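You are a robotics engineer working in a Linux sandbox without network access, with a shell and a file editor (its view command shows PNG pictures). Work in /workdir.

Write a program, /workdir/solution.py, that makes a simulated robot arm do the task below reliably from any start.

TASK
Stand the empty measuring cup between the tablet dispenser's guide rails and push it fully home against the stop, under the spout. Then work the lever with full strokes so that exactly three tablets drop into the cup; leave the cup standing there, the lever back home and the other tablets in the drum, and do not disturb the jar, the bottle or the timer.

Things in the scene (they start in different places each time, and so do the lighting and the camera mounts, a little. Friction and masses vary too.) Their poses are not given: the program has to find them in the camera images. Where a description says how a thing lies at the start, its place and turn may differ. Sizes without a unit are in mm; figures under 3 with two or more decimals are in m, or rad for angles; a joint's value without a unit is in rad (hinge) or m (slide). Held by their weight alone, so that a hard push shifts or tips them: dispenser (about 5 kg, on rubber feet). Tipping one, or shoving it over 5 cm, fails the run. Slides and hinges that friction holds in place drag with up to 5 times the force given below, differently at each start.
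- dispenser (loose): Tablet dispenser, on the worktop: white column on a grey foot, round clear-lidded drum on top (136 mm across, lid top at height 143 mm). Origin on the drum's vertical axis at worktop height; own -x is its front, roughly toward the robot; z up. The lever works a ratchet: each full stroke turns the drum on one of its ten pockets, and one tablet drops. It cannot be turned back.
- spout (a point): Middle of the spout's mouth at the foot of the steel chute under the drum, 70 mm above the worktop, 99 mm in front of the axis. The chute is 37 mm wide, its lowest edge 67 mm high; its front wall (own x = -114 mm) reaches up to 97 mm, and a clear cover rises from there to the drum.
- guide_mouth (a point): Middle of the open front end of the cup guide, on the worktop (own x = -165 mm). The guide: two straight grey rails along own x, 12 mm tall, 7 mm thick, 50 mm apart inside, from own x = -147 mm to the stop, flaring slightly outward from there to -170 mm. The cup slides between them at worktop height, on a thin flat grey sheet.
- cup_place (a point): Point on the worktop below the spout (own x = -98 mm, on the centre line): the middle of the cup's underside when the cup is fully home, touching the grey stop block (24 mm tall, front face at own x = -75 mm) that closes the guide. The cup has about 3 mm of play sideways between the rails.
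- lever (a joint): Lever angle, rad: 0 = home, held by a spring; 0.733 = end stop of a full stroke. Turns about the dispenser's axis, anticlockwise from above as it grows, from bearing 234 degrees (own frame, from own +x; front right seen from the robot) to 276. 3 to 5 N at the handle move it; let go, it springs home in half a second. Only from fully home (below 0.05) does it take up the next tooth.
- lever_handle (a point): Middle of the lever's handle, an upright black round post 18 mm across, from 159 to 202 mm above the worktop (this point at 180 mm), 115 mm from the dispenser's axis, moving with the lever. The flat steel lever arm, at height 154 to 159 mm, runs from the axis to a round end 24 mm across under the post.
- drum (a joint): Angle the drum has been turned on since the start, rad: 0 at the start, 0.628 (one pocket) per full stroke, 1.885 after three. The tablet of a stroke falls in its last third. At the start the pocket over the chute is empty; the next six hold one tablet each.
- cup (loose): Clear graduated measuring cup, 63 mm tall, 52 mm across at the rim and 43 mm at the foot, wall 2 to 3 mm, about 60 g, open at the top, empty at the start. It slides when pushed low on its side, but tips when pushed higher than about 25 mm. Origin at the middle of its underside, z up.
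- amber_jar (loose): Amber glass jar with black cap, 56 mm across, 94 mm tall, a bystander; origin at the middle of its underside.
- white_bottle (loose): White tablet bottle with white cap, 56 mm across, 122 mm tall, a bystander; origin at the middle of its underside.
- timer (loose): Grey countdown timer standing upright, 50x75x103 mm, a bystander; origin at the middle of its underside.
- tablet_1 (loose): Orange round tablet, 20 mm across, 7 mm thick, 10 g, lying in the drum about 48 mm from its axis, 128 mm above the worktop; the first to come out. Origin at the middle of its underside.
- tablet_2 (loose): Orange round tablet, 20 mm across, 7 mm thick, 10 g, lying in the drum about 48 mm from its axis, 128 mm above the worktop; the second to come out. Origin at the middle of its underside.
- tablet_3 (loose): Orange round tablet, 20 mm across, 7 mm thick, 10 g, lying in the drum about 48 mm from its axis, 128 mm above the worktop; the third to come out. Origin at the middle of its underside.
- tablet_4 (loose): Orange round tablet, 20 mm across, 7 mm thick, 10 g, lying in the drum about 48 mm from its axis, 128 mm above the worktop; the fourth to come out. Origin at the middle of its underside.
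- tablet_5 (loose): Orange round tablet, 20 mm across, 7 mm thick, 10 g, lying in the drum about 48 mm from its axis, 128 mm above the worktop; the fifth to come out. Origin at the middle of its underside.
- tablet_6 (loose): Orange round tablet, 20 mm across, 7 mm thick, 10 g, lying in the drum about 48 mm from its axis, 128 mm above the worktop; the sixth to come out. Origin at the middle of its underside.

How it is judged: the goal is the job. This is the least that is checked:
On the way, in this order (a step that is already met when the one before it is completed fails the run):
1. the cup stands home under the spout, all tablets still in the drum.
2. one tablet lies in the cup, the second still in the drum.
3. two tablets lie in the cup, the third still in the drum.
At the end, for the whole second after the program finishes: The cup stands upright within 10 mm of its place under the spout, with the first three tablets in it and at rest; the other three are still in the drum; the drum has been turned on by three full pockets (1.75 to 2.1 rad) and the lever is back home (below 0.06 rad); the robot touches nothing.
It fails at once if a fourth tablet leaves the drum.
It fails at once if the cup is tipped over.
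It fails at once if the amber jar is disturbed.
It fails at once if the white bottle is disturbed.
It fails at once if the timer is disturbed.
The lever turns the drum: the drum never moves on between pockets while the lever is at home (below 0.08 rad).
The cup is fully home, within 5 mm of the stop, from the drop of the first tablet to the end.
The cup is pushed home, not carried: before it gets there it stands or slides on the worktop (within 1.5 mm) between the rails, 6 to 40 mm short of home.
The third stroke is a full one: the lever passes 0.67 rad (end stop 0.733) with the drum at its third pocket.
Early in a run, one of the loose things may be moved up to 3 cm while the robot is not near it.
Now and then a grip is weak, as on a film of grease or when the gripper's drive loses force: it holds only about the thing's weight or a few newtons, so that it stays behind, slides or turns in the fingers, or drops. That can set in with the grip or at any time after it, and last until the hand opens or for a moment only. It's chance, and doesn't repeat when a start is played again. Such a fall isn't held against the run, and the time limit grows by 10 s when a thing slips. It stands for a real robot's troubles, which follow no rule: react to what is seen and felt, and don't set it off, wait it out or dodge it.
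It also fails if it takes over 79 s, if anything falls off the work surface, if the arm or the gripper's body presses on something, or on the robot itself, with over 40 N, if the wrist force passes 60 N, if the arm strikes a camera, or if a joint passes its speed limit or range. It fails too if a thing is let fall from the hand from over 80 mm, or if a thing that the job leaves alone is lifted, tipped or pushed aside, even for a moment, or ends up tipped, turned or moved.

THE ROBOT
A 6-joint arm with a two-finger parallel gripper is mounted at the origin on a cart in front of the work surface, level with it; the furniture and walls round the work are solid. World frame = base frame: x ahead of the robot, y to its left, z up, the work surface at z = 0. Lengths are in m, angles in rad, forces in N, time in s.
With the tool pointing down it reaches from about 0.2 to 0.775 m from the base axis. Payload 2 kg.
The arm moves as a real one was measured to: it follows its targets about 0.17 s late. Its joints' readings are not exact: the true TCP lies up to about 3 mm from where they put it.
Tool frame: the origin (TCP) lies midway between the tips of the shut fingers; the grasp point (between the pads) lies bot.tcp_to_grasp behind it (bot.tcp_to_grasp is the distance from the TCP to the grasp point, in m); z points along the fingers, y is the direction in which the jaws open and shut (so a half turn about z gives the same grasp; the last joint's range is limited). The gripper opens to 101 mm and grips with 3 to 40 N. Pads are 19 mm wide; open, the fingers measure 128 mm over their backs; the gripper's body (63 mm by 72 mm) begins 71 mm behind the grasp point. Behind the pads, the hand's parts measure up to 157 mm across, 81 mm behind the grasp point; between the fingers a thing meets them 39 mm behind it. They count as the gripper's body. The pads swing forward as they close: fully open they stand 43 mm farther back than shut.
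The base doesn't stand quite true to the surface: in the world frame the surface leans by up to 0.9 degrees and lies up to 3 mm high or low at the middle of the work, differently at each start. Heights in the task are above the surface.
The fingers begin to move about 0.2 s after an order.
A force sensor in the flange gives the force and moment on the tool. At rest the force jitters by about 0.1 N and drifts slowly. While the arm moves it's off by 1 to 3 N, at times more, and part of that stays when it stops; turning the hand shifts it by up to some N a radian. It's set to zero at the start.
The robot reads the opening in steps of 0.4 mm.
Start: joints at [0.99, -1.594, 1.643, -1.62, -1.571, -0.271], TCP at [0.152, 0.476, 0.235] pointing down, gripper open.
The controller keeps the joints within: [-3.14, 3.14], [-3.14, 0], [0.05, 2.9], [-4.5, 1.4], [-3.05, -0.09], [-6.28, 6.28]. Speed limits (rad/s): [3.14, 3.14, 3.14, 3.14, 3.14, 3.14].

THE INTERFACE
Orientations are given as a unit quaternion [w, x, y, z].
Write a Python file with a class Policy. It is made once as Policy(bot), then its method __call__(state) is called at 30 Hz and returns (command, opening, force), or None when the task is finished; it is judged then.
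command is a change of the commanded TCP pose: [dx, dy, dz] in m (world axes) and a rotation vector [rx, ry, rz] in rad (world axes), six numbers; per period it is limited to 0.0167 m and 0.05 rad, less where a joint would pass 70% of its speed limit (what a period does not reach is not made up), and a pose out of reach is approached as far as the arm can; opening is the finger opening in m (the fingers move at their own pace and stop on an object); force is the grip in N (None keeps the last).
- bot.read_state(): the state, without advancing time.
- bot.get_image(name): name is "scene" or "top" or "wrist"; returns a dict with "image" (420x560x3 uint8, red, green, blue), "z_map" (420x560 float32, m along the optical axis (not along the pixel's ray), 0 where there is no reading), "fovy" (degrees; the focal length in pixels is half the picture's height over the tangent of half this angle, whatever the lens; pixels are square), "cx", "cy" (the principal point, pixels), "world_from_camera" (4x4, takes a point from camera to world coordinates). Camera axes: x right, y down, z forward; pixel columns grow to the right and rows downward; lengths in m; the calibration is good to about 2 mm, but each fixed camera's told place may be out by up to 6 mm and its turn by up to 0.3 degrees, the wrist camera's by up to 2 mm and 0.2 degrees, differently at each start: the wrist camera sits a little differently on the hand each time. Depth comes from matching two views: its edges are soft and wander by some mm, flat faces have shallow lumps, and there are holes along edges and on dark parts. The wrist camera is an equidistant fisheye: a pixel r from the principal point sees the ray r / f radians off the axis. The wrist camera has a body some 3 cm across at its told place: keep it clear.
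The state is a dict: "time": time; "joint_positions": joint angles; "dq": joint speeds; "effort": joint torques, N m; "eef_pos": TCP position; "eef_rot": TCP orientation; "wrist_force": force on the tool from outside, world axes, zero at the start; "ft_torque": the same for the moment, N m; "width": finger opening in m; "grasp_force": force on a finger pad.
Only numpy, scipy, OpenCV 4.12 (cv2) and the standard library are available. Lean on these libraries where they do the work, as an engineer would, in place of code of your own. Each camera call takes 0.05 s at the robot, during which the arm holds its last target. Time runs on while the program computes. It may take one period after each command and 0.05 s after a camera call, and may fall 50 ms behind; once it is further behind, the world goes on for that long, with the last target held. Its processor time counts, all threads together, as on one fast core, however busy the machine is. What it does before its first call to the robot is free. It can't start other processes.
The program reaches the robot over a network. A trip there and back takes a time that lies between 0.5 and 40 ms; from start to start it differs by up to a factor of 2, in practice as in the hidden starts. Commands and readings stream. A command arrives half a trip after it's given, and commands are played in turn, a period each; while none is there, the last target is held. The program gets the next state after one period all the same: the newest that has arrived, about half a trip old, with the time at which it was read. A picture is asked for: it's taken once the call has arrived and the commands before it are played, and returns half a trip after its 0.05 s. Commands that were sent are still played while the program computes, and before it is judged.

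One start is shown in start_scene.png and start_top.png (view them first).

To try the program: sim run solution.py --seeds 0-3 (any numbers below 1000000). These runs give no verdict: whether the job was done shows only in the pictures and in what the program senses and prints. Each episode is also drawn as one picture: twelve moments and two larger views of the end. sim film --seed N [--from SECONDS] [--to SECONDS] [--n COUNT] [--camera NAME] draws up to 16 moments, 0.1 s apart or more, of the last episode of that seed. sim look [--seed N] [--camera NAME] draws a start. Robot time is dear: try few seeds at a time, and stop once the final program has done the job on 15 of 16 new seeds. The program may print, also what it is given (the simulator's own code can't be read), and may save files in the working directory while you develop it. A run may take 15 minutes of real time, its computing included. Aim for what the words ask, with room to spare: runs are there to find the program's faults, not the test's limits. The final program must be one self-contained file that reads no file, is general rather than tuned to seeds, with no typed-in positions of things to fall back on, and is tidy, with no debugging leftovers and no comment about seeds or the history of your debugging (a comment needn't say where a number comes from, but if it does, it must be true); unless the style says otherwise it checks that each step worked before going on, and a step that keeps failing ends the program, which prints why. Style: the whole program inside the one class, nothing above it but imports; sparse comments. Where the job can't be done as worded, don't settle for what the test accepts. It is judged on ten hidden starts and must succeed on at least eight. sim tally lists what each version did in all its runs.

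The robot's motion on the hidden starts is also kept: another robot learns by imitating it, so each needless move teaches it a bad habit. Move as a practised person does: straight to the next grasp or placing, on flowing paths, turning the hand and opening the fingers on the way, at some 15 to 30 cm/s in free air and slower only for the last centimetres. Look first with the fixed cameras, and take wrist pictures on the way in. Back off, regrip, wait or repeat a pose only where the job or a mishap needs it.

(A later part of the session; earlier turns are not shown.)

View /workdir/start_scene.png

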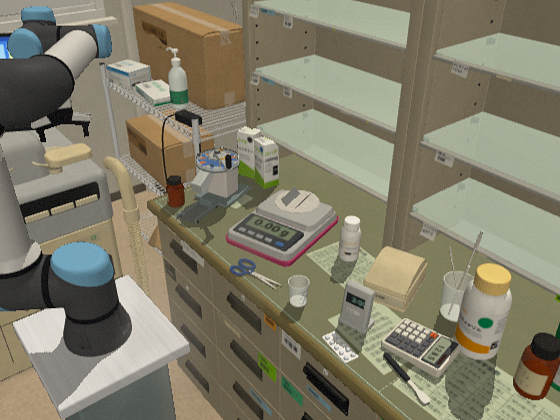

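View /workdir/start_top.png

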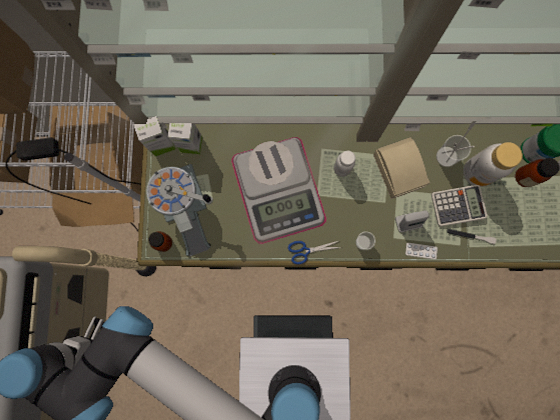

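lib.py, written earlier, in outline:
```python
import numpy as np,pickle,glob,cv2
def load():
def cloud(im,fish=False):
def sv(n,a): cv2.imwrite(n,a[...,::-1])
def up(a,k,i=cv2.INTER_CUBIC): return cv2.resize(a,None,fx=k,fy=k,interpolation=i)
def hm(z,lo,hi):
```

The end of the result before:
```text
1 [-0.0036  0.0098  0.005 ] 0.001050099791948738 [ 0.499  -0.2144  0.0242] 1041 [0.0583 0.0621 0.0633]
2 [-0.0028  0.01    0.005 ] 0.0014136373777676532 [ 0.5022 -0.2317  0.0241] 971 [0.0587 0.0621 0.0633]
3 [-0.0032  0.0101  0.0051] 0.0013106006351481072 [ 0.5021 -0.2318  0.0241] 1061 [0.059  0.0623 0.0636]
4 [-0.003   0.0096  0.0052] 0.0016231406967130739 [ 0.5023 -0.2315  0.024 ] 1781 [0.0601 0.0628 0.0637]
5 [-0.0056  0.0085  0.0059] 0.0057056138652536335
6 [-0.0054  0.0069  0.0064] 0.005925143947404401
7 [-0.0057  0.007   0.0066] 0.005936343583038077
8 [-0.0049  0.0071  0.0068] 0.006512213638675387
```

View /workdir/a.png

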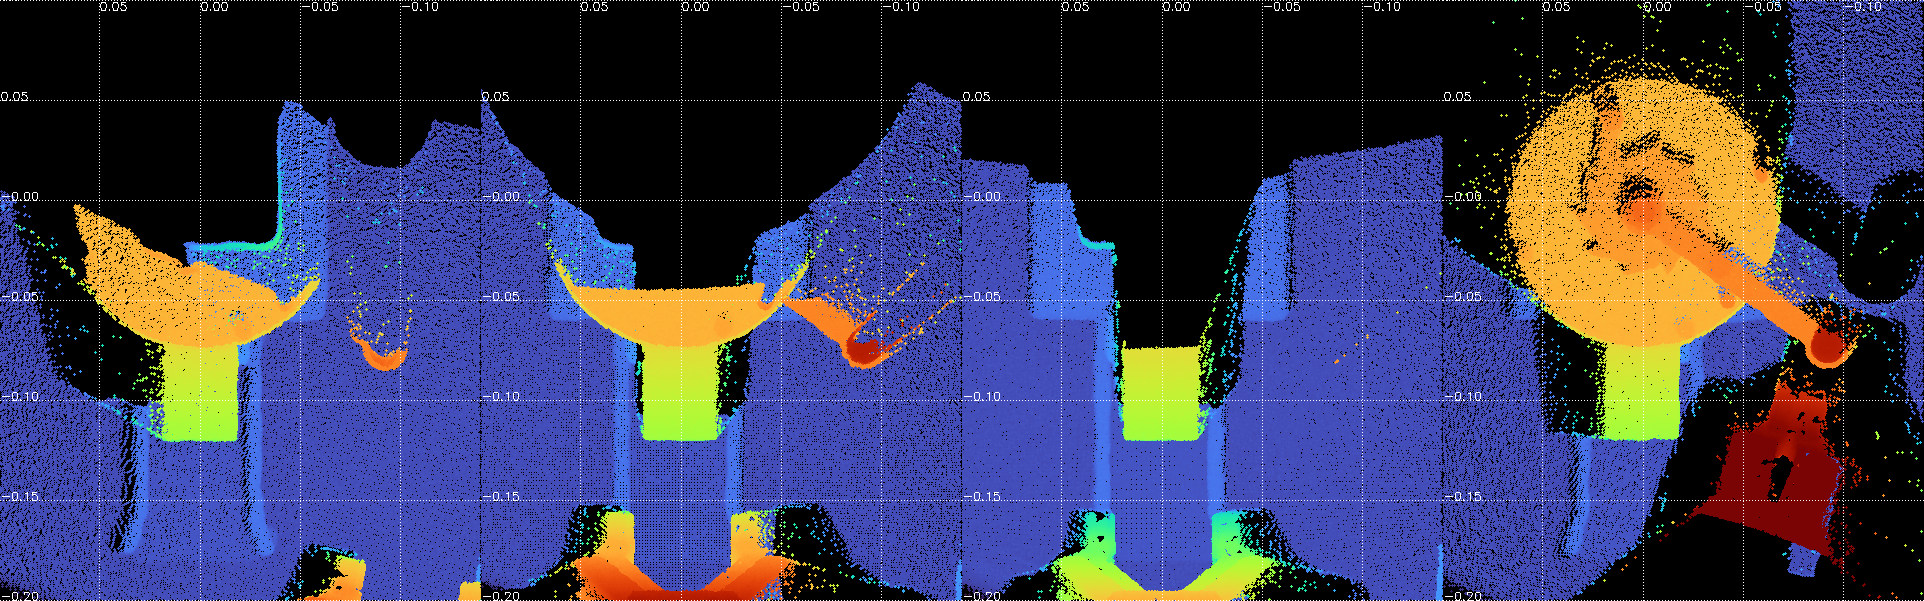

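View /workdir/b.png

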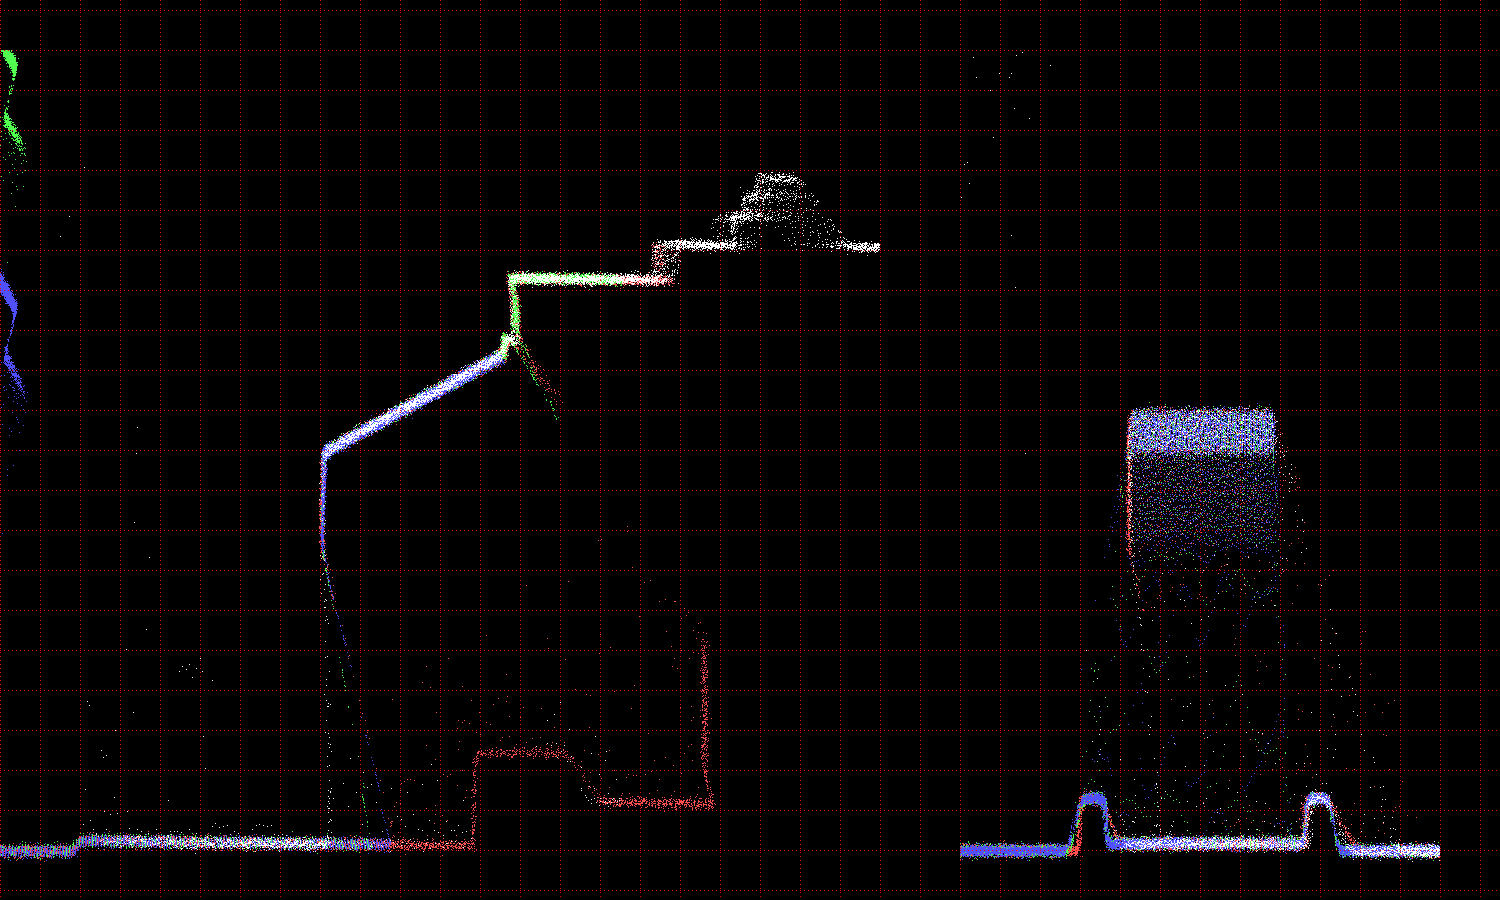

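```bash
cd /workdir; cat > solution.py <<'E'
import cv2
import numpy as np
from scipy.interpolate import BSpline, make_interp_spline
from scipy.optimize import least_squares
from scipy.spatial import cKDTree
from scipy.spatial.transform import Rotation


class Policy:
    """Stands the cup in the dispenser's guide, pushes it home and dispenses three tablets.

    Positions are in a frame levelled with the worktop. A hand pose is (x, y, z, yaw, tilt) of
    the TCP, the dispenser's pose is (x, y, z, yaw), and a cup's position is that of its underside.
    """

    class Failure(Exception):
        pass

    DT = 1 / 30
    SPEED, ACCEL = 0.28, 0.7
    METRIC = np.array([1, 1, 1, 0.22, 0.22])
    TRIES = 3

    TILT = np.radians(30)
    OPEN, LOOSE, GRIP = 0.074, 0.066, 15.0
    PAD_BACK, GRIP_HEIGHT = 0.022, 0.044
    TIP_AHEAD = 0.0082
    # Spheres (x, y, z, radius) in the tool frame that cover the open hand, wrist and camera.
    HAND = np.array(
        [(0, s * y, z, r) for s in (-1, 1) for y, z, r in (
            (0.041, -0.023, 0.011), (0.042, -0.040, 0.011), (0.052, -0.062, 0.016), (0.040, -0.088, 0.018))]
        + [(0, 0, -0.125, 0.042), (0, 0, -0.175, 0.042), (0, 0, -0.235, 0.05), (0.096, -0.012, -0.173, 0.025)])

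    CUP_HEIGHT = 0.063
    SET_DOWN_X, HOME_X, SHEET = -0.147, -0.098, 0.002
    PUSH_HEIGHT, PUSH_RADIUS = 0.013, 0.0228
    LEVER_HOME, STROKE = np.radians(234), 0.733
    HANDLE_ARM, HANDLE_RADIUS, HANDLE_HEIGHT = 0.115, 0.009, 0.178
    TABLETS, DOSE = 6, 3

    def __init__(self, bot):
        self.bot = bot
        self.rays = {}
        self.forces = []
        self.lean = Rotation.identity()
        self.opening = self.OPEN
        self.speed = 0.0
        self.sent = None
        self.script = self.task()

    def __call__(self, state):
        self.state = state
        self.forces = self.forces[-5:] + [state["wrist_force"]]
        if self.sent is None:
            self.sent = state["eef_pos"], Rotation.from_quat(state["eef_rot"], scalar_first=True)
        try:
            next(self.script)
        except StopIteration:
            return None
        except self.Failure as why:
            print(f"Stopped at {state['time']:.1f} s: {why}")
            return None
        position, turn = self.lean.apply(self.pose[:3]), self.attitude(self.pose)
        command = np.r_[position - self.sent[0], (turn * self.sent[1].inv()).as_rotvec()]
        self.sent = position, turn
        return command, self.opening, self.GRIP

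    # The job

    def task(self):
        self.survey()
        for _ in range(self.TRIES + 1):
            if (yield from self.pick_cup()) and (yield from self.place_cup()):
                break
            yield from self.find_cup_again()
        else:
            raise self.Failure("the cup could not be brought to the guide")
        for _ in range(self.TRIES):
            yield from self.push_cup()
            if (yield from self.reach_lever()):
                break
        else:
            raise self.Failure("the cup does not stay home against the stop")
        yield from self.dispense()
        print(f"Done at {self.state['time']:.1f} s: the cup is home and three tablets are dispensed.")

    def survey(self):
        position, turn = self.sent
        tool = np.eye(4)
        tool[:3, :3], tool[:3, 3] = turn.as_matrix(), position
        self.tool_in_camera = np.linalg.inv(self.picture("wrist")["world_from_camera"]) @ tool
        self.look("top")
        flat = self.points[np.abs(self.points[:, 2]) < 0.025][::20]
        plane = least_squares(lambda c: flat[:, :2] @ c[:2] + c[2] - flat[:, 2], np.zeros(3),
                              loss="cauchy", f_scale=0.002).x
        self.lean = Rotation.from_rotvec([plane[1], -plane[0], 0])
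        self.points = self.lean.apply(self.points, inverse=True)
        heading = turn.apply([1, 0, 0])
        self.pose = np.r_[self.lean.apply(position, inverse=True), np.arctan2(heading[1], heading[0]), 0]
        self.floor = plane[2]
        self.spot_dispenser()
        self.cup = self.spot_cup()
        if self.cup is None:
            raise self.Failure("no upright cup is in sight")
        self.obstacles = self.columns()

    def pick_cup(self):
        self.opening = self.OPEN
        grasp = self.choose_grasp()
        axis = np.r_[self.attitude(grasp).apply([0, 0, 1]), 0, 0]
        routes = [self.curve(grasp - back * axis + [0, 0, up, 0, 0], grasp - 0.09 * axis, grasp - 0.02 * axis, grasp)
                  for back, up in ((0.10, 0), (0.14, 0), (0.14, 0.05), (0.16, 0.10))]
        self.start(self.first_clear(routes, self.HAND))
        for left in (0.17, 0.06):
            yield from self.follow(left)
            self.look("wrist")
            if not self.locate_cup():
                return False
            self.obstacles = np.vstack([self.obstacles, self.columns()])
            grasp = self.choose_grasp(keep=grasp)
            self.bend(grasp)
        if (yield from self.follow(stop=self.pressed([0, 0, -1], 12))):
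            return False
        yield from self.wait(0.1)
        self.opening = 0.0
        self.look("top")
        self.spot_dispenser(required=False)
        yield from self.until(lambda: self.state["grasp_force"] > self.GRIP / 2 or self.state["width"] < 0.04, 1.2)
        yield from self.wait(0.1)
        return self.holding()

    def place_cup(self):
        held = self.attitude(self.pose).apply(self.cup - self.pose[:3], inverse=True)
        goal = self.set_down_pose(held, self.pose[4])
        self.start(self.carry_route(held, goal))
        for left in (0.16, 0.035):
            if (yield from self.follow(left, stop=lambda: not self.holding())):
                return False
            self.look("wrist")
            self.locate_dispenser(reach=0.04 if left > 0.1 else 0)
            grip = self.locate_held_cup(held)
            if grip is None:
                return False
            held, tilt = grip
            self.bend(self.set_down_pose(held, tilt))
        yield from self.follow(stop=self.pressed([0, 0, -1], 6))
        yield from self.wait(0.1)
        self.opening = self.LOOSE
        yield from self.until(lambda: self.state["width"] > self.LOOSE - 0.006, 1.0)
        self.cup = self.pose[:3] + self.attitude(self.pose).apply(held)
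        self.look("wrist")
        return self.locate_cup() and self.in_guide()

    def push_cup(self):
        along = self.own(self.cup)[0]
        behind = self.push_pose(along - 0.010)
        if self.opening > 0:
            self.start(self.curve(self.push_pose(along - 0.002, rise=0.008), behind))
            yield from self.follow(0.012)
            self.opening = 0.0
            yield from self.follow()
            yield from self.until(lambda: self.state["width"] < 0.006, 1.0)
        else:
            self.start(self.curve(self.push_pose(along - 0.05, rise=0.14), self.push_pose(along - 0.03), behind))
            yield from self.follow()
        self.start(self.curve(self.push_pose(self.HOME_X)), speed=0.06, creep=0.008)
        blocked = self.pressed(self.heading(), 8)
        if not (yield from self.follow(0.014, stop=blocked)):
            # With the fingers on the cup, the gap seen is the distance still to go.
            self.look("wrist")
            if self.locate_cup():
                gap = self.HOME_X - self.own(self.cup)[0]
                goal = self.own(self.seen_from)[0] + gap + self.PUSH_RADIUS + self.TIP_AHEAD
                self.bend(self.push_pose(min(goal + 0.0005, self.HOME_X + 0.004)))
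            yield from self.follow(stop=blocked)
        yield from self.wait(0.15)
        self.cup = self.place(self.HOME_X, 0, self.SHEET)

    def reach_lever(self):
        ready = self.lever_pose(-0.05)
        self.start(self.curve(self.push_pose(self.HOME_X - 0.04, rise=0.01),
                              self.lever_pose(0, back=0.07) - [0, 0, 0.02, 0, 0],
                              self.lever_pose(0, back=0.03), ready))
        yield from self.follow(0.13)
        self.look("wrist")
        if not (self.locate_cup() and self.in_guide()):
            raise self.Failure("the cup no longer stands in the guide")
        if self.HOME_X - self.own(self.cup)[0] > 0.002:
            self.speed = 0.0
            return False
        yield from self.follow()
        return True

    def dispense(self):
        self.slack = None
        for strokes in range(self.DOSE + self.TRIES):
            left = yield from self.check_drum()
            if strokes == 0 and left != self.TABLETS:
                raise self.Failure(f"{left} tablets are seen in the drum instead of {self.TABLETS}")
            if left == self.TABLETS - self.DOSE:
                break
            if self.TABLETS - left > strokes:
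                raise self.Failure(f"only {left} tablets are seen in the drum after {strokes} strokes")
            yield from self.stroke()
        else:
            raise self.Failure("the strokes do not turn the drum")
        self.start(self.curve(self.lever_pose(0, back=0.035) + [0, 0, 0.015, 0, 0]))
        yield from self.follow()
        yield from self.wait(0.2)

    def check_drum(self):
        for _ in range(self.TRIES):
            yield from self.wait(0.15)
            self.look("wrist")
            self.locate_dispenser()
            if abs(self.lever_angle()) < 0.03:
                return self.count_tablets()
            yield from self.wait(0.3)
        raise self.Failure("the lever does not return home")

    def stroke(self):
        ready = self.pose.copy()
        begin = self.hand_angle(self.pose[:3])
        blocked = self.pressed(self.attitude(self.pose).apply([0, 0, 1]) * [2, 2, 0], 13)
        self.start(self.arc_path(begin, self.STROKE + (self.slack or 0)), speed=0.13, creep=0.01)
        if self.slack is None:
            # Mid-stroke, measure how far the lever lags the hand so as to end on its stop.
            yield from self.follow(0.025, stop=blocked)
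            self.look("wrist")
            self.slack = np.clip(self.hand_angle(self.seen_from) - self.lever_angle(), -0.05, 0.05)
            self.bend(self.lever_pose(self.STROKE + self.slack))
        for _ in range(self.TRIES):
            stopped = yield from self.follow(stop=blocked)
            yield from self.wait(0.2)
            self.look("wrist")
            short = self.STROKE - self.lever_angle()
            if short < 0.025 or stopped:
                break
            now = self.hand_angle(self.pose[:3])
            self.start(self.arc_path(now, now + min(short, 0.05)), speed=0.03, creep=0.01)
        self.start(self.arc_path(self.hand_angle(self.pose[:3]), self.slack - 0.035), speed=0.15, creep=0.03)
        yield from self.follow()
        if short > 0.05:
            raise self.Failure("the lever does not reach its end stop")

    def find_cup_again(self):
        raise self.Failure("the cup is lost")
        yield

    # Poses

    @staticmethod
    def attitude(pose):
        return Rotation.from_euler("XYZ", [np.pi, 0, 0]).inv().inv() if False else Rotation.from_euler(
            "ZYX", np.stack([pose[..., 3], -pose[..., 4], np.full_like(pose[..., 3], np.pi)], -1))

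    def own(self, points, dispenser=None):
        x, y, z, yaw = self.dispenser if dispenser is None else dispenser
        c, s = np.cos(yaw), np.sin(yaw)
        return (points - [x, y, z]) @ [[c, -s, 0], [s, c, 0], [0, 0, 1]]

    def place(self, x, y, z):
        return self.dispenser[:3] + Rotation.from_euler("z", self.dispenser[3]).apply([x, y, z])

    def heading(self):
        return self.place(1, 0, 0) - self.dispenser[:3]

    def in_guide(self):
        x, y, _ = self.own(self.cup)
        return -0.168 < x < self.HOME_X + 0.005 and abs(y) < 0.008

    def set_down_pose(self, held, tilt):
        pose = np.r_[self.place(self.SET_DOWN_X, 0, self.SHEET), self.dispenser[3], tilt]
        pose[:3] -= self.attitude(pose).apply(held)
        return pose

    def push_pose(self, cup_x, rise=0.0):
        x = cup_x - self.PUSH_RADIUS - self.TIP_AHEAD
        return np.r_[self.place(x, 0, self.SHEET + self.PUSH_HEIGHT + rise), self.dispenser[3], self.TILT]

    def lever_pose(self, angle, back=0.0):
        """The shut fingertips against the handle, facing along the middle of its arc."""
        bearing, facing = self.LEVER_HOME + angle, self.LEVER_HOME + self.STROKE / 2 + np.pi / 2 - 2 * np.pi
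        back += self.HANDLE_RADIUS + self.TIP_AHEAD
        return np.r_[self.place(self.HANDLE_ARM * np.cos(bearing) - back * np.cos(facing),
                                self.HANDLE_ARM * np.sin(bearing) - back * np.sin(facing), self.HANDLE_HEIGHT),
                     self.dispenser[3] + facing, self.TILT]

    def hand_angle(self, tcp):
        yaw = self.lever_pose(0)[3]
        x, y, _ = self.own(tcp + (self.HANDLE_RADIUS + self.TIP_AHEAD) * np.array([np.cos(yaw), np.sin(yaw), 0]))
        return np.arctan2(y, x) + 2 * np.pi - self.LEVER_HOME

    def arc_path(self, begin, end):
        angles = np.linspace(begin, end, 6)[1:]
        return make_interp_spline(np.arange(6), [self.pose, *map(self.lever_pose, angles)])(np.linspace(0, 5, 80))

    # Keeping clear

    def columns(self):
        """Points filling everything that stands on the worktop, but for the cup."""
        points = self.points[(self.points[:, 2] > self.floor + 0.012) & (self.points[:, 2] < 0.3)]
        points = points[np.linalg.norm(points[:, :2] - self.cup[:2], axis=1) > 0.036]
        points = points[np.argsort(-points[:, 2])]
        _, first, count = np.unique(np.floor(points[:, :2] / 0.008) @ [1000, 1], return_index=True, return_counts=True)
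        tops = points[first[count > 2]]
        filled = np.vstack([tops - [0, 0, drop] for drop in np.arange(0, 0.2, 0.015)])
        return filled[filled[:, 2] > self.floor]

    def clearance(self, poses, spheres):
        """The least gap to the obstacles, up to 25 mm, for each row of poses."""
        flat = poses.reshape(-1, 5)
        centres = flat[:, None, :3] + spheres[:, :3] @ self.attitude(flat).as_matrix().transpose(0, 2, 1)
        low, high = centres.min((0, 1)) - 0.07, centres.max((0, 1)) + 0.07
        tree = cKDTree(self.obstacles[np.all((self.obstacles > low) & (self.obstacles < high), 1)], balanced_tree=False)
        gaps = [tree.query(centres[:, i], distance_upper_bound=r + 0.025)[0] - r for i, r in enumerate(spheres[:, 3])]
        return np.minimum(np.min(gaps, 0), 0.025).reshape(poses.shape[:2]).min(1)

    def first_clear(self, routes, spheres):
        gaps = self.clearance(np.array(routes)[:, ::2], spheres)
        return routes[np.argmax(gaps > gaps.max() - 0.004)]

    def choose_grasp(self, keep=None):
        usual = np.array([self.dispenser[3], self.TILT]) if keep is None else keep[3:]
        yaws = self.dispenser[3] + np.radians(np.arange(-130, 61, 10))
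        angles = np.array([usual] + [(yaw, tilt) for tilt in np.radians([30, 15]) for yaw in yaws])
        poses = np.c_[np.tile(self.cup + [0, 0, self.GRIP_HEIGHT], (len(angles), 1)), angles]
        axes = np.c_[self.attitude(poses).apply([0, 0, 1]), np.zeros_like(angles)]
        poses += self.PAD_BACK * axes
        gaps = self.clearance(poses[:, None] - np.array([0, 0.03, 0.06, 0.09])[:, None] * axes[:, None], self.HAND)
        best = np.argmax(np.minimum(gaps, 0.02) - np.abs(angles - usual) @ [0.004, 0.012])
        if gaps[best] < 0.002:
            raise self.Failure("there is no room to grasp the cup")
        return poses[best]

    def carry_route(self, held, goal):
        up = np.array([0, 0, 1.0, 0, 0])
        cup = [np.r_[held + self.attitude(self.pose).apply([0.014 * np.cos(a), 0.014 * np.sin(a), z], inverse=True), 0.011]
               for a in np.arange(6) * np.pi / 3 for z in (0.011, 0.045)]
        span = goal - self.pose
        span[2] = 0
        inward = -np.r_[self.pose[:2] / np.linalg.norm(self.pose[:2]), 0, 0, 0]
        over = goal - 0.012 * np.r_[self.heading(), 0, 0]
        routes = [self.curve(self.pose + 0.7 * height * up + 0.6 * swerve * inward,
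                             self.pose + height * up + 0.15 * span + swerve * inward,
                             self.pose + height * up + 0.8 * span, over + 0.9 * height * up, goal + 0.02 * up, goal)
                  for height in (0.075, 0.09, 0.11, 0.15, 0.19) for swerve in (0, 0.04, 0.07)]
        near = np.linalg.norm(self.obstacles[:, :2] - self.place(-0.11, 0, 0)[:2], axis=1) < 0.08
        self.obstacles = self.obstacles[~near]
        gaps = self.clearance(np.array(routes)[:, 8::2], np.vstack([self.HAND, cup]))
        return routes[np.argmax(gaps >= min(gaps.max(), 0.015))]

    # Moving

    def curve(self, *via):
        degree = min(2, len(via))
        knots = np.r_[[0] * degree, np.linspace(0, 1, len(via) + 2 - degree), [1] * degree]
        return BSpline(knots, np.array([self.pose, *via]), degree)(np.linspace(0, 1, 120))

    def start(self, path, speed=SPEED, creep=0.02):
        steps = np.diff(path, axis=0) * self.METRIC
        lengths = np.linalg.norm(steps, axis=1) + 1e-9
        arc = np.r_[0, np.cumsum(lengths)]
        curvature = np.linalg.norm(np.diff(steps / lengths[:, None], axis=0), axis=1) / lengths[1:]
        limit = np.minimum(np.sqrt(1.5 * self.ACCEL / (np.r_[0, curvature, 0] + 1e-6)),
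                           np.minimum(speed, creep + 3.5 * (arc[-1] - arc)))
        self.limit = np.sqrt(np.min(limit ** 2 + 2 * self.ACCEL * np.abs(arc - arc[:, None]), axis=1))
        self.path, self.arc, self.along, self.pace = make_interp_spline(arc, path, k=1), arc, 0.0, (speed, creep)

    def bend(self, goal):
        """Steers the rest of the path smoothly onto a corrected goal."""
        rest = self.path(np.linspace(self.along, self.arc[-1], 80))
        share = np.minimum(np.linspace(0, 1.5, 80), 1)[:, None]
        self.start(rest + share ** 2 * (3 - 2 * share) * (goal - rest[-1]), *self.pace)

    def follow(self, left=0.0, stop=lambda: False):
        """Moves until `left` remains of the path; returns True if `stop` cut the move short."""
        while self.along < self.arc[-1] - left:
            self.speed = min(self.speed + self.ACCEL * self.DT, np.interp(self.along, self.arc, self.limit))
            self.along = min(self.along + self.speed * self.DT, self.arc[-1])
            self.pose = self.path(self.along)
            yield
            if stop():
                self.pose[:3] = self.lean.apply(self.state["eef_pos"], inverse=True) if False else self.pose[:3]
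                self.speed = 0.0
                return True
        if not left:
            self.speed = 0.0
        return False

    def until(self, done, timeout):
        end = self.state["time"] + timeout
        while not done() and self.state["time"] < end:
            yield

    def wait(self, seconds):
        yield from self.until(lambda: False, seconds)

    def pressed(self, direction, limit):
        rest = np.mean(self.forces, axis=0)
        return lambda: (rest - np.mean(self.forces[-2:], axis=0)) @ direction > limit

    def holding(self):
        return 0.042 < self.state["width"] < 0.058

    # Seeing

    def picture(self, camera):
        shot = self.bot.get_image(camera)
        if camera not in self.rays:
            rows, cols = shot["z_map"].shape
            focal = rows / 2 / np.tan(np.radians(shot["fovy"]) / 2)
            u, v = np.meshgrid((np.arange(cols) - shot["cx"]) / focal, (np.arange(rows) - shot["cy"]) / focal)
            radius = np.hypot(u, v) + 1e-9
            stretch = np.tan(radius) / radius if camera == "wrist" else 1
            self.rays[camera] = np.dstack([u * stretch, v * stretch, np.ones_like(u)])
        return shot

    def look(self, camera):
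        """Takes a picture and keeps its points within reach, less those on the hand."""
        shot = self.picture(camera)
        skip = np.s_[::2, ::2] if camera == "wrist" else np.s_[:, :]
        depth = shot["z_map"][skip]
        valid = (depth > 0) & (depth < shot["world_from_camera"][2, 3] * 1.5)
        points, colours = self.rays[camera][skip][valid] * depth[valid, None], shot["image"][skip][valid]
        frame = self.lean.inv().as_matrix() @ shot["world_from_camera"][:3]
        keep = True
        if camera == "wrist":
            tool = frame @ self.tool_in_camera
            self.seen_from, self.seen_turn = tool[:, 3], Rotation.from_matrix(tool[:, :3])
            x, y, z = ((points - self.tool_in_camera[:3, 3]) @ self.tool_in_camera[:3, :3]).T
            half = self.state["width"] / 2
            fingers = (np.abs(x) < 0.015) & (np.abs(np.abs(y) - half - 0.007) < 0.010) & (z < 0.003)
            keep = ~(fingers | (np.abs(x) < 0.04) & (np.abs(y) < 0.085) & (z < -0.05)
                     | (np.abs(x) < 0.02) & (np.abs(np.abs(y) - half - 0.016) < 0.019) & (z < -0.028))
        points = points @ frame[:, :3].T + frame[:, 3]
        keep &= (np.hypot(points[:, 0], points[:, 1]) < 0.85) & (points[:, 2] > -0.03) & (points[:, 0] > 0.2)
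        self.points, self.colours = points[keep], colours[keep]

    def near(self, centre, radius):
        return self.points[np.hypot(self.points[:, 0] - centre[0], self.points[:, 1] - centre[1]) < radius]

    def best_match(self, *terms):
        """Where a height map best fits rings given as (weight, inner, outer, lowest, highest)."""
        cell, corner = 0.004, self.points[:, :2].min(0)
        index = ((self.points[:, :2] - corner) / cell).astype(int)
        heights = np.full(index.max(0) + 1, -1.0)
        np.maximum.at(heights, tuple(index.T), self.points[:, 2] - self.floor)
        score = 0
        for weight, inner, outer, lowest, highest in terms:
            radius = cell * np.hypot(*np.mgrid[-22:23, -22:23])
            ring = np.float32((radius >= inner) & (radius < outer))
            score += weight * cv2.filter2D(np.float32((heights > lowest) & (heights < highest)), -1, ring / ring.sum(),
                                           borderType=cv2.BORDER_CONSTANT)
        return corner + cell * (np.array(np.unravel_index(score.argmax(), score.shape)) + 0.5), score.max()

    def spot_dispenser(self, required=True):
        centre, score = self.best_match((1, 0, 0.066, 0.133, 0.165), (-1, 0.074, 0.088, 0.12, 1))
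        x, y, z = (self.near(centre, 0.12) - np.r_[centre, self.floor]).T
        chute = (np.hypot(x, y) > 0.08) & (z > 0.098) & (z < 0.125) & (-x > 0.5 * np.abs(y))
        if score > 0.7 and chute.sum() > 20:
            self.dispenser = np.r_[centre, self.floor, np.median(np.arctan2(-y[chute], -x[chute]))]
        elif required:
            raise self.Failure("the dispenser is not in sight")

    def spot_cup(self):
        centre, score = self.best_match((1, 0.018, 0.026, 0.015, 0.072), (-1, 0.036, 0.044, 0.015, 1),
                                        (-0.5, 0, 0.010, 0.025, 1))
        return np.r_[centre, self.floor] if score > 0.5 else None

    @staticmethod
    def fit(distance, points, guesses):
        """Fits a shape from the best of the guesses; returns it with the points that lie on it."""
        def thin(cloud, count):
            return cloud[::len(cloud) // count + 1]

        few = thin(points, 300)
        shape = guesses[np.argmin([np.minimum(np.abs(distance(g, few)), 0.008).sum() for g in guesses])]
        for band, count in ((0.012, 300), (0.003, 1200)):
            close = thin(points[np.abs(distance(shape, points)) < band], count)
            if len(close) < 30:
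                break
            shape = least_squares(distance, shape, args=(close,), loss="soft_l1", f_scale=band / 6,
                                  x_scale=[0.01] * 3 + [0.2] * (len(shape) - 3), ftol=1e-3, max_nfev=10).x
        return shape, points[np.abs(distance(shape, points)) < 0.0015]

    def dispenser_distance(self, dispenser, points):
        def solid(*faces):
            faces = np.array(faces)
            return np.sqrt((np.maximum(faces, 0) ** 2).sum(0)) + np.minimum(faces.max(0), 0)

        x, y, z = self.own(points, dispenser).T
        y = np.abs(y)
        drum = solid(np.hypot(x, y) - 0.0675, np.abs(z - 0.1335) - 0.0095)
        chute = solid(np.abs(x + 0.087) - 0.027, y - 0.0185, 0.88 * (z - 0.0995) - 0.475 * (x + 0.114), 0.067 - z)
        flare = 0.25 * np.maximum(-0.147 - x, 0)
        rails = solid(np.abs(x + 0.115) - 0.055, np.abs(y - 0.0285 - flare) - 0.0035, z - 0.013)
        return np.minimum(drum, np.minimum(chute, rails))

    @staticmethod
    def cup_distance(cup, points):
        """A cup is given by the middle of its rim and, if it leans, its slopes in x and y."""
        axis = np.r_[cup[3:], 1] if len(cup) > 3 else np.array([0, 0, 1.0])
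        offset = points - cup[:3]
        height = offset @ axis / np.linalg.norm(axis)
        radius = np.sqrt(np.maximum((offset ** 2).sum(1) - height ** 2, 0))
        level = np.clip(height, -0.0618, -0.0012)
        wall = np.hypot(radius - 0.0248 - 0.0714 * level, height - level) - 0.0012
        return np.minimum(wall, np.hypot(np.maximum(radius - 0.02, 0), height + 0.0615) - 0.0015)

    @staticmethod
    def shifts(reach, step):
        span = np.arange(-reach, reach + step / 2, step)
        return [np.array([x, y, 0]) for x in span for y in span]

    def locate_dispenser(self, reach=0.0):
        points = self.near(self.place(-0.05, 0, 0), 0.125 + reach)
        x, y, z = self.own(points).T
        points = points[(z > 0.007) & (z < 0.15) & (np.hypot(x, y) > 0.058 - reach)]
        guesses = [self.dispenser + np.r_[shift, 0] for shift in self.shifts(reach, 0.01)]
        dispenser, on = self.fit(self.dispenser_distance, points, guesses)
        if np.sum(self.own(on, dispenser)[:, 0] < -0.075) < 150:
            raise self.Failure("the dispenser's chute and guide are not where expected")
        self.dispenser = dispenser

    def locate_cup(self):
        points = self.near(self.cup, 0.075)
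        points = points[np.abs(points[:, 2] - self.cup[2] - 0.043) < 0.028]
        rim = self.cup + [0, 0, self.CUP_HEIGHT]
        rim, on = self.fit(self.cup_distance, points, [rim + shift for shift in self.shifts(0.036, 0.009)])
        x, y, _ = (on[on[:, 2] > rim[2] - 0.006] - rim).T
        if len(np.unique(np.floor(np.arctan2(y, x) * 6 / np.pi))) < 5:
            return False
        self.cup = rim - [0, 0, self.CUP_HEIGHT]
        return True

    def locate_held_cup(self, held):
        """The cup's underside in the tool frame and the hand's tilt that stands it upright."""
        rim = self.seen_from + self.seen_turn.apply(held) + [0, 0, self.CUP_HEIGHT]
        points = self.near(rim, 0.045)
        points = points[np.abs(points[:, 2] - rim[2] + 0.035) < 0.05]
        cup, on = self.fit(self.cup_distance, points, [np.r_[rim - [0, 0, sag], 0, 0] for sag in np.arange(0, 0.03, 0.005)])
        if len(on) < 300:
            return None
        axis = self.seen_turn.apply(np.r_[cup[3:], 1] / np.linalg.norm(np.r_[cup[3:], 1]), inverse=True)
        return self.seen_turn.apply(cup[:3] - self.seen_from, inverse=True) - self.CUP_HEIGHT * axis, np.arctan2(axis[0], -axis[2])

    def lever_angle(self):
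        x, y, z = self.own(self.near(self.dispenser, 0.1)).T
        arm = (np.hypot(x, y) > 0.06) & (np.abs(z - 0.159) < 0.003) & (y < 0)
        if arm.sum() < 30:
            raise self.Failure("the lever is not in sight")
        return np.mean(np.percentile(np.arctan2(y[arm], x[arm]), [20, 80])) + 2 * np.pi - self.LEVER_HOME

    def orange(self):
        hue, saturation, _ = cv2.cvtColor(self.colours[None], cv2.COLOR_RGB2HSV)[0].T
        return (hue > 3) & (hue < 17) & (saturation > 75)

    def count_tablets(self):
        x, y, z = self.own(self.points).T
        ring = (np.abs(np.hypot(x, y) - 0.048) < 0.012) & (np.abs(z - 0.143) < 0.004)
        pocket = np.round((np.pi - np.arctan2(y[ring], x[ring])) * 5 / np.pi).astype(int) % 10
        share = np.bincount(pocket, self.orange()[ring], 10) / np.maximum(np.bincount(pocket, minlength=10), 1)
        return int(np.sum(share > 0.15))
E
cat > wrap.txt <<'E'


import pickle as _pk, time as _tm
_Base = Policy
class Policy(_Base):
    def __init__(s, bot):
        super().__init__(bot); s._log=[]; s._ims=[]; s._ev=[]; s._ph=''
        for n in ('locate_dispenser','locate_cup','locate_held_cup','lever_angle','count_tablets','choose_grasp','carry_route','first_clear','columns','spot_dispenser','spot_cup','look'):
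            if hasattr(s,n): s._wrap(n)
    def _wrap(s,n):
        f=getattr(s,n)
        def g(*a,**k):
            t=_tm.process_time(); r=f(*a,**k); t=_tm.process_time()-t
            x=r
            if n in('locate_dispenser','spot_dispenser'): x=s.dispenser*[1e3,1e3,1e3,57.296]
            if n=='locate_cup': x=(r,s.cup*1e3,s.own(s.cup)*1e3)
            if n=='locate_held_cup' and r is not None: x=(r[0]*1e3,np.degrees(r[1]))
            if n=='choose_grasp': x=r*[1e3,1e3,1e3,57.3,57.3]
            if n in('carry_route','first_clear'): x=('top',r[:,2].max()-r[-1,2])
            if n=='columns': x=len(r)
            if n=='look': x=(a[0],len(s._ims)-1)
            with np.printoptions(precision=1,suppress=True,legacy='1.25'):
                s._ev.append('%.2f %s (%d ms) %s'%(s.state['time'],n,t*1e3,x))
            return r
        setattr(s,n,g)
    def picture(s,c):
        r=super().picture(c); s._ims.append((c,s.state,r,{k:getattr(s,k,None) for k in('dispenser','cup','lean','floor','tool_in_camera','pose')})); return r
    def __call__(s,st):
        try: r=super().__call__(st)
        except Exception:
            import traceback; traceback.print_exc(); print(traceback.format_exc()); r=None
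        g=s.script; ph=[]
        while g is not None and g.gi_frame is not None: ph.append(g.gi_code.co_name); g=g.gi_yieldfrom
        s._log.append((st,s.pose.copy(),s.opening,'/'.join(ph[1:]),s.lean.apply(s.pose[:3])))
        if r is None:
            f='/workdir/d/r_%d.pkl'%_tm.time_ns(); _pk.dump((s._log,s._ims,s._ev),open(f,'wb')); print('LOG',f)
        return r
E
cat > go.sh <<'E'
cd /workdir; cat solution.py wrap.txt > dev.py; sim run dev.py --seeds $1 > last.out; cat last.out
python3 - <<'P'
import re,os
seed=None
for l in open('/workdir/last.out'):
    m=re.match(r'seed (\d+):',l)
    if m: seed=m[1]
    m=re.search(r'LOG (\S+)',l)
    if m: os.replace(m[1],f'/workdir/d/run{seed}.pkl')
P
E
cat > show.py <<'E'
from lib import *
import sys
log,ims,ev=pickle.load(open(f'd/run{sys.argv[1]}.pkl','rb'))
print('\n'.join(ev))
t=[]
for i,(c,st,im,_) in enumerate(ims):
    if c=='wrist' and i>0:
        a=im['image'].copy(); cv2.putText(a,'%d t=%.1f'%(i,st['time']),(5,410),0,.7,(255,255,0),2); t.append(cv2.resize(a,(448,336),interpolation=cv2.INTER_AREA))
t+=[t[0]*0]*(-len(t)%4)
sv('a.png',np.vstack([np.hstack(t[i:i+4]) for i in range(0,len(t),4)]))
T=np.array([l[0]['time'] for l in log]); F=np.array([l[0]['wrist_force'] for l in log]); P=np.array([l[0]['eef_pos'] for l in log])
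V=np.r_[0,np.linalg.norm(np.diff(P,axis=0),axis=1)/np.maximum(np.diff(T),1e-3)]
im=np.full((900,1800,3),255,'u1'); k=1780/T[-1]
def pl(y,y0,s,c): cv2.polylines(im,[np.c_[T*k,y0-y*s].astype('i4')],False,c,1,cv2.LINE_AA)
for y in range(0,900,50): im[y,::3]=180
for s in range(int(T[-1])+1): im[::3,int(s*k)]=180; cv2.putText(im,str(s),(int(s*k),895),0,.4,(0,0,0))
for j,c in enumerate([(255,0,0),(0,160,0),(0,0,255)]): pl(F[:,j],250,10,c)
pl(V,650,500,(0,0,0)); pl(np.array([l[0]['width'] for l in log]),850,2000,(200,0,200)); pl(np.array([l[0]['grasp_force'] for l in log]),850,10,(0,160,160))
p=None
for l in log:
    n=l[3].split('/')[0]
    if n!=p: cv2.putText(im,n,(int(l[0]['time']*k),12),0,.45,(0,0,0)); im[:,int(l[0]['time']*k)]=120
    p=n
sv('b.png',im)
E
python3 - <<'E'
import re
s=open('/workdir/solution.py').read()
s=s.replace('Rotation.from_euler("XYZ", [np.pi, 0, 0]).inv().inv() if False else ','').replace('                self.pose[:3] = self.lean.apply(self.state["eef_pos"], inverse=True) if False else self.pose[:3]\n','')
open('/workdir/solution.py','w').write(s)
E
cat > offline.py <<'E'
from lib import *
import time
from solution import Policy
from scipy.spatial.transform import Rotation
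np.set_printoptions(precision=3,suppress=True,linewidth=200)
class Bot:
    def __init__(s,d): s.d=d
    def get_image(s,n): return s.d[n]
for i,d in enumerate(load()):
    p=Policy(Bot(d)); t=time.process_time(); p(d['st']); t=time.process_time()-t
    g=p.path(p.arc[-1]); p.pose=g
    held=p.attitude(g).apply(p.cup-g[:3],inverse=True); goal=p.set_down_pose(held,g[4])
    t2=time.process_time(); r=p.carry_route(held,goal); t2=time.process_time()-t2
    print(i,p.dispenser,p.cup,np.degrees(g[3:]),p.clearance(g[None,None],p.HAND),'len %.2f'%p.arc[-1],'carry',round(r[:,2].max()-g[2],3),r[:,0].min().round(3),p.clearance(r[None],p.HAND),round(t,3),round(t2,3))
E
OMP_NUM_THREADS=1 python3 offline.py
```

```text
0 [0.574 0.327 0.007 0.397] [ 0.506 -0.217  0.007] [22.755 30.   ] [0.025] len 0.91 carry 0.075 0.441 [0.025] 0.083 0.018
1 [0.546 0.343 0.008 0.395] [ 0.462 -0.141  0.008] [22.647 30.   ] [0.025] len 0.83 carry 0.075 0.413 [0.025] 0.075 0.014
2 [0.571 0.318 0.001 0.289] [ 0.583 -0.162  0.001] [16.534 15.   ] [0.025] len 0.90 carry 0.09 0.429 [0.025] 0.077 0.023
3 [ 0.559  0.295 -0.01   0.443] [ 0.527 -0.233 -0.01 ] [25.392 30.   ] [0.025] len 0.93 carry 0.075 0.429 [0.025] 0.072 0.017
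4 [0.562 0.34  0.004 0.396] [ 0.47  -0.176  0.004] [42.668 30.   ] [0.021] len 0.86 carry 0.075 0.429 [0.021] 0.076 0.017
5 [ 0.604  0.32  -0.008  0.27 ] [ 0.568 -0.228 -0.008] [-24.557  30.   ] [0.022] len 0.99 carry 0.09 0.465 [0.022] 0.075 0.015
6 [0.582 0.297 0.009 0.215] [ 0.51  -0.183  0.009] [12.329 30.   ] [0.025] len 0.89 carry 0.075 0.441 [0.025] 0.073 0.017
7 [ 0.562  0.303 -0.005  0.188] [ 0.502 -0.201 -0.005] [10.75 30.  ] [0.025] len 0.90 carry 0.075 0.421 [0.025] 0.078 0.016
8 [0.56  0.314 0.003 0.279] [ 0.52  -0.202  0.003] [15.968 30.   ] [0.025] len 0.91 carry 0.075 0.422 [0.025] 0.075 0.015
9 [0.558 0.321 0.004 0.275] [ 0.446 -0.267  0.004] [15.77 30.  ] [0.025] len 0.94 carry 0.075 0.419 [0.025] 0.071 0.011
10 [0.604 0.322 0.007 0.264] [ 0.468 -0.266  0.007] [15.145 30.   ] [0.022] len 0.95 carry 0.075 0.464 [0.022] 0.072 0.012
11 [ 0.551  0.341 -0.004  0.281] [ 0.543 -0.167 -0.004] [16.082 30.   ] [0.025] len 0.89 carry 0.075 0.413 [0.025] 0.08 0.015
12 [ 0.574  0.329 -0.003  0.308] [ 0.45  -0.219 -0.003] [17.661 30.   ] [0.025] len 0.89 carry 0.075 0.436 [0.025] 0.074 0.011
13 [0.568 0.289 0.006 0.352] [ 0.472 -0.275  0.006] [20.14 30.  ] [0.025] len 0.95 carry 0.075 0.432 [0.025] 0.074 0.014
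14 [ 0.6    0.302 -0.003  0.415] [ 0.508 -0.242 -0.003] [23.751 30.   ] [0.025] len 0.93 carry 0.09 0.468 [0.025] 0.069 0.018
15 [ 0.57   0.352 -0.003  0.243] [ 0.554 -0.216 -0.003] [13.918 30.   ] [0.022] len 0.94 carry 0.075 0.431 [0.022] 0.072 0.016
```

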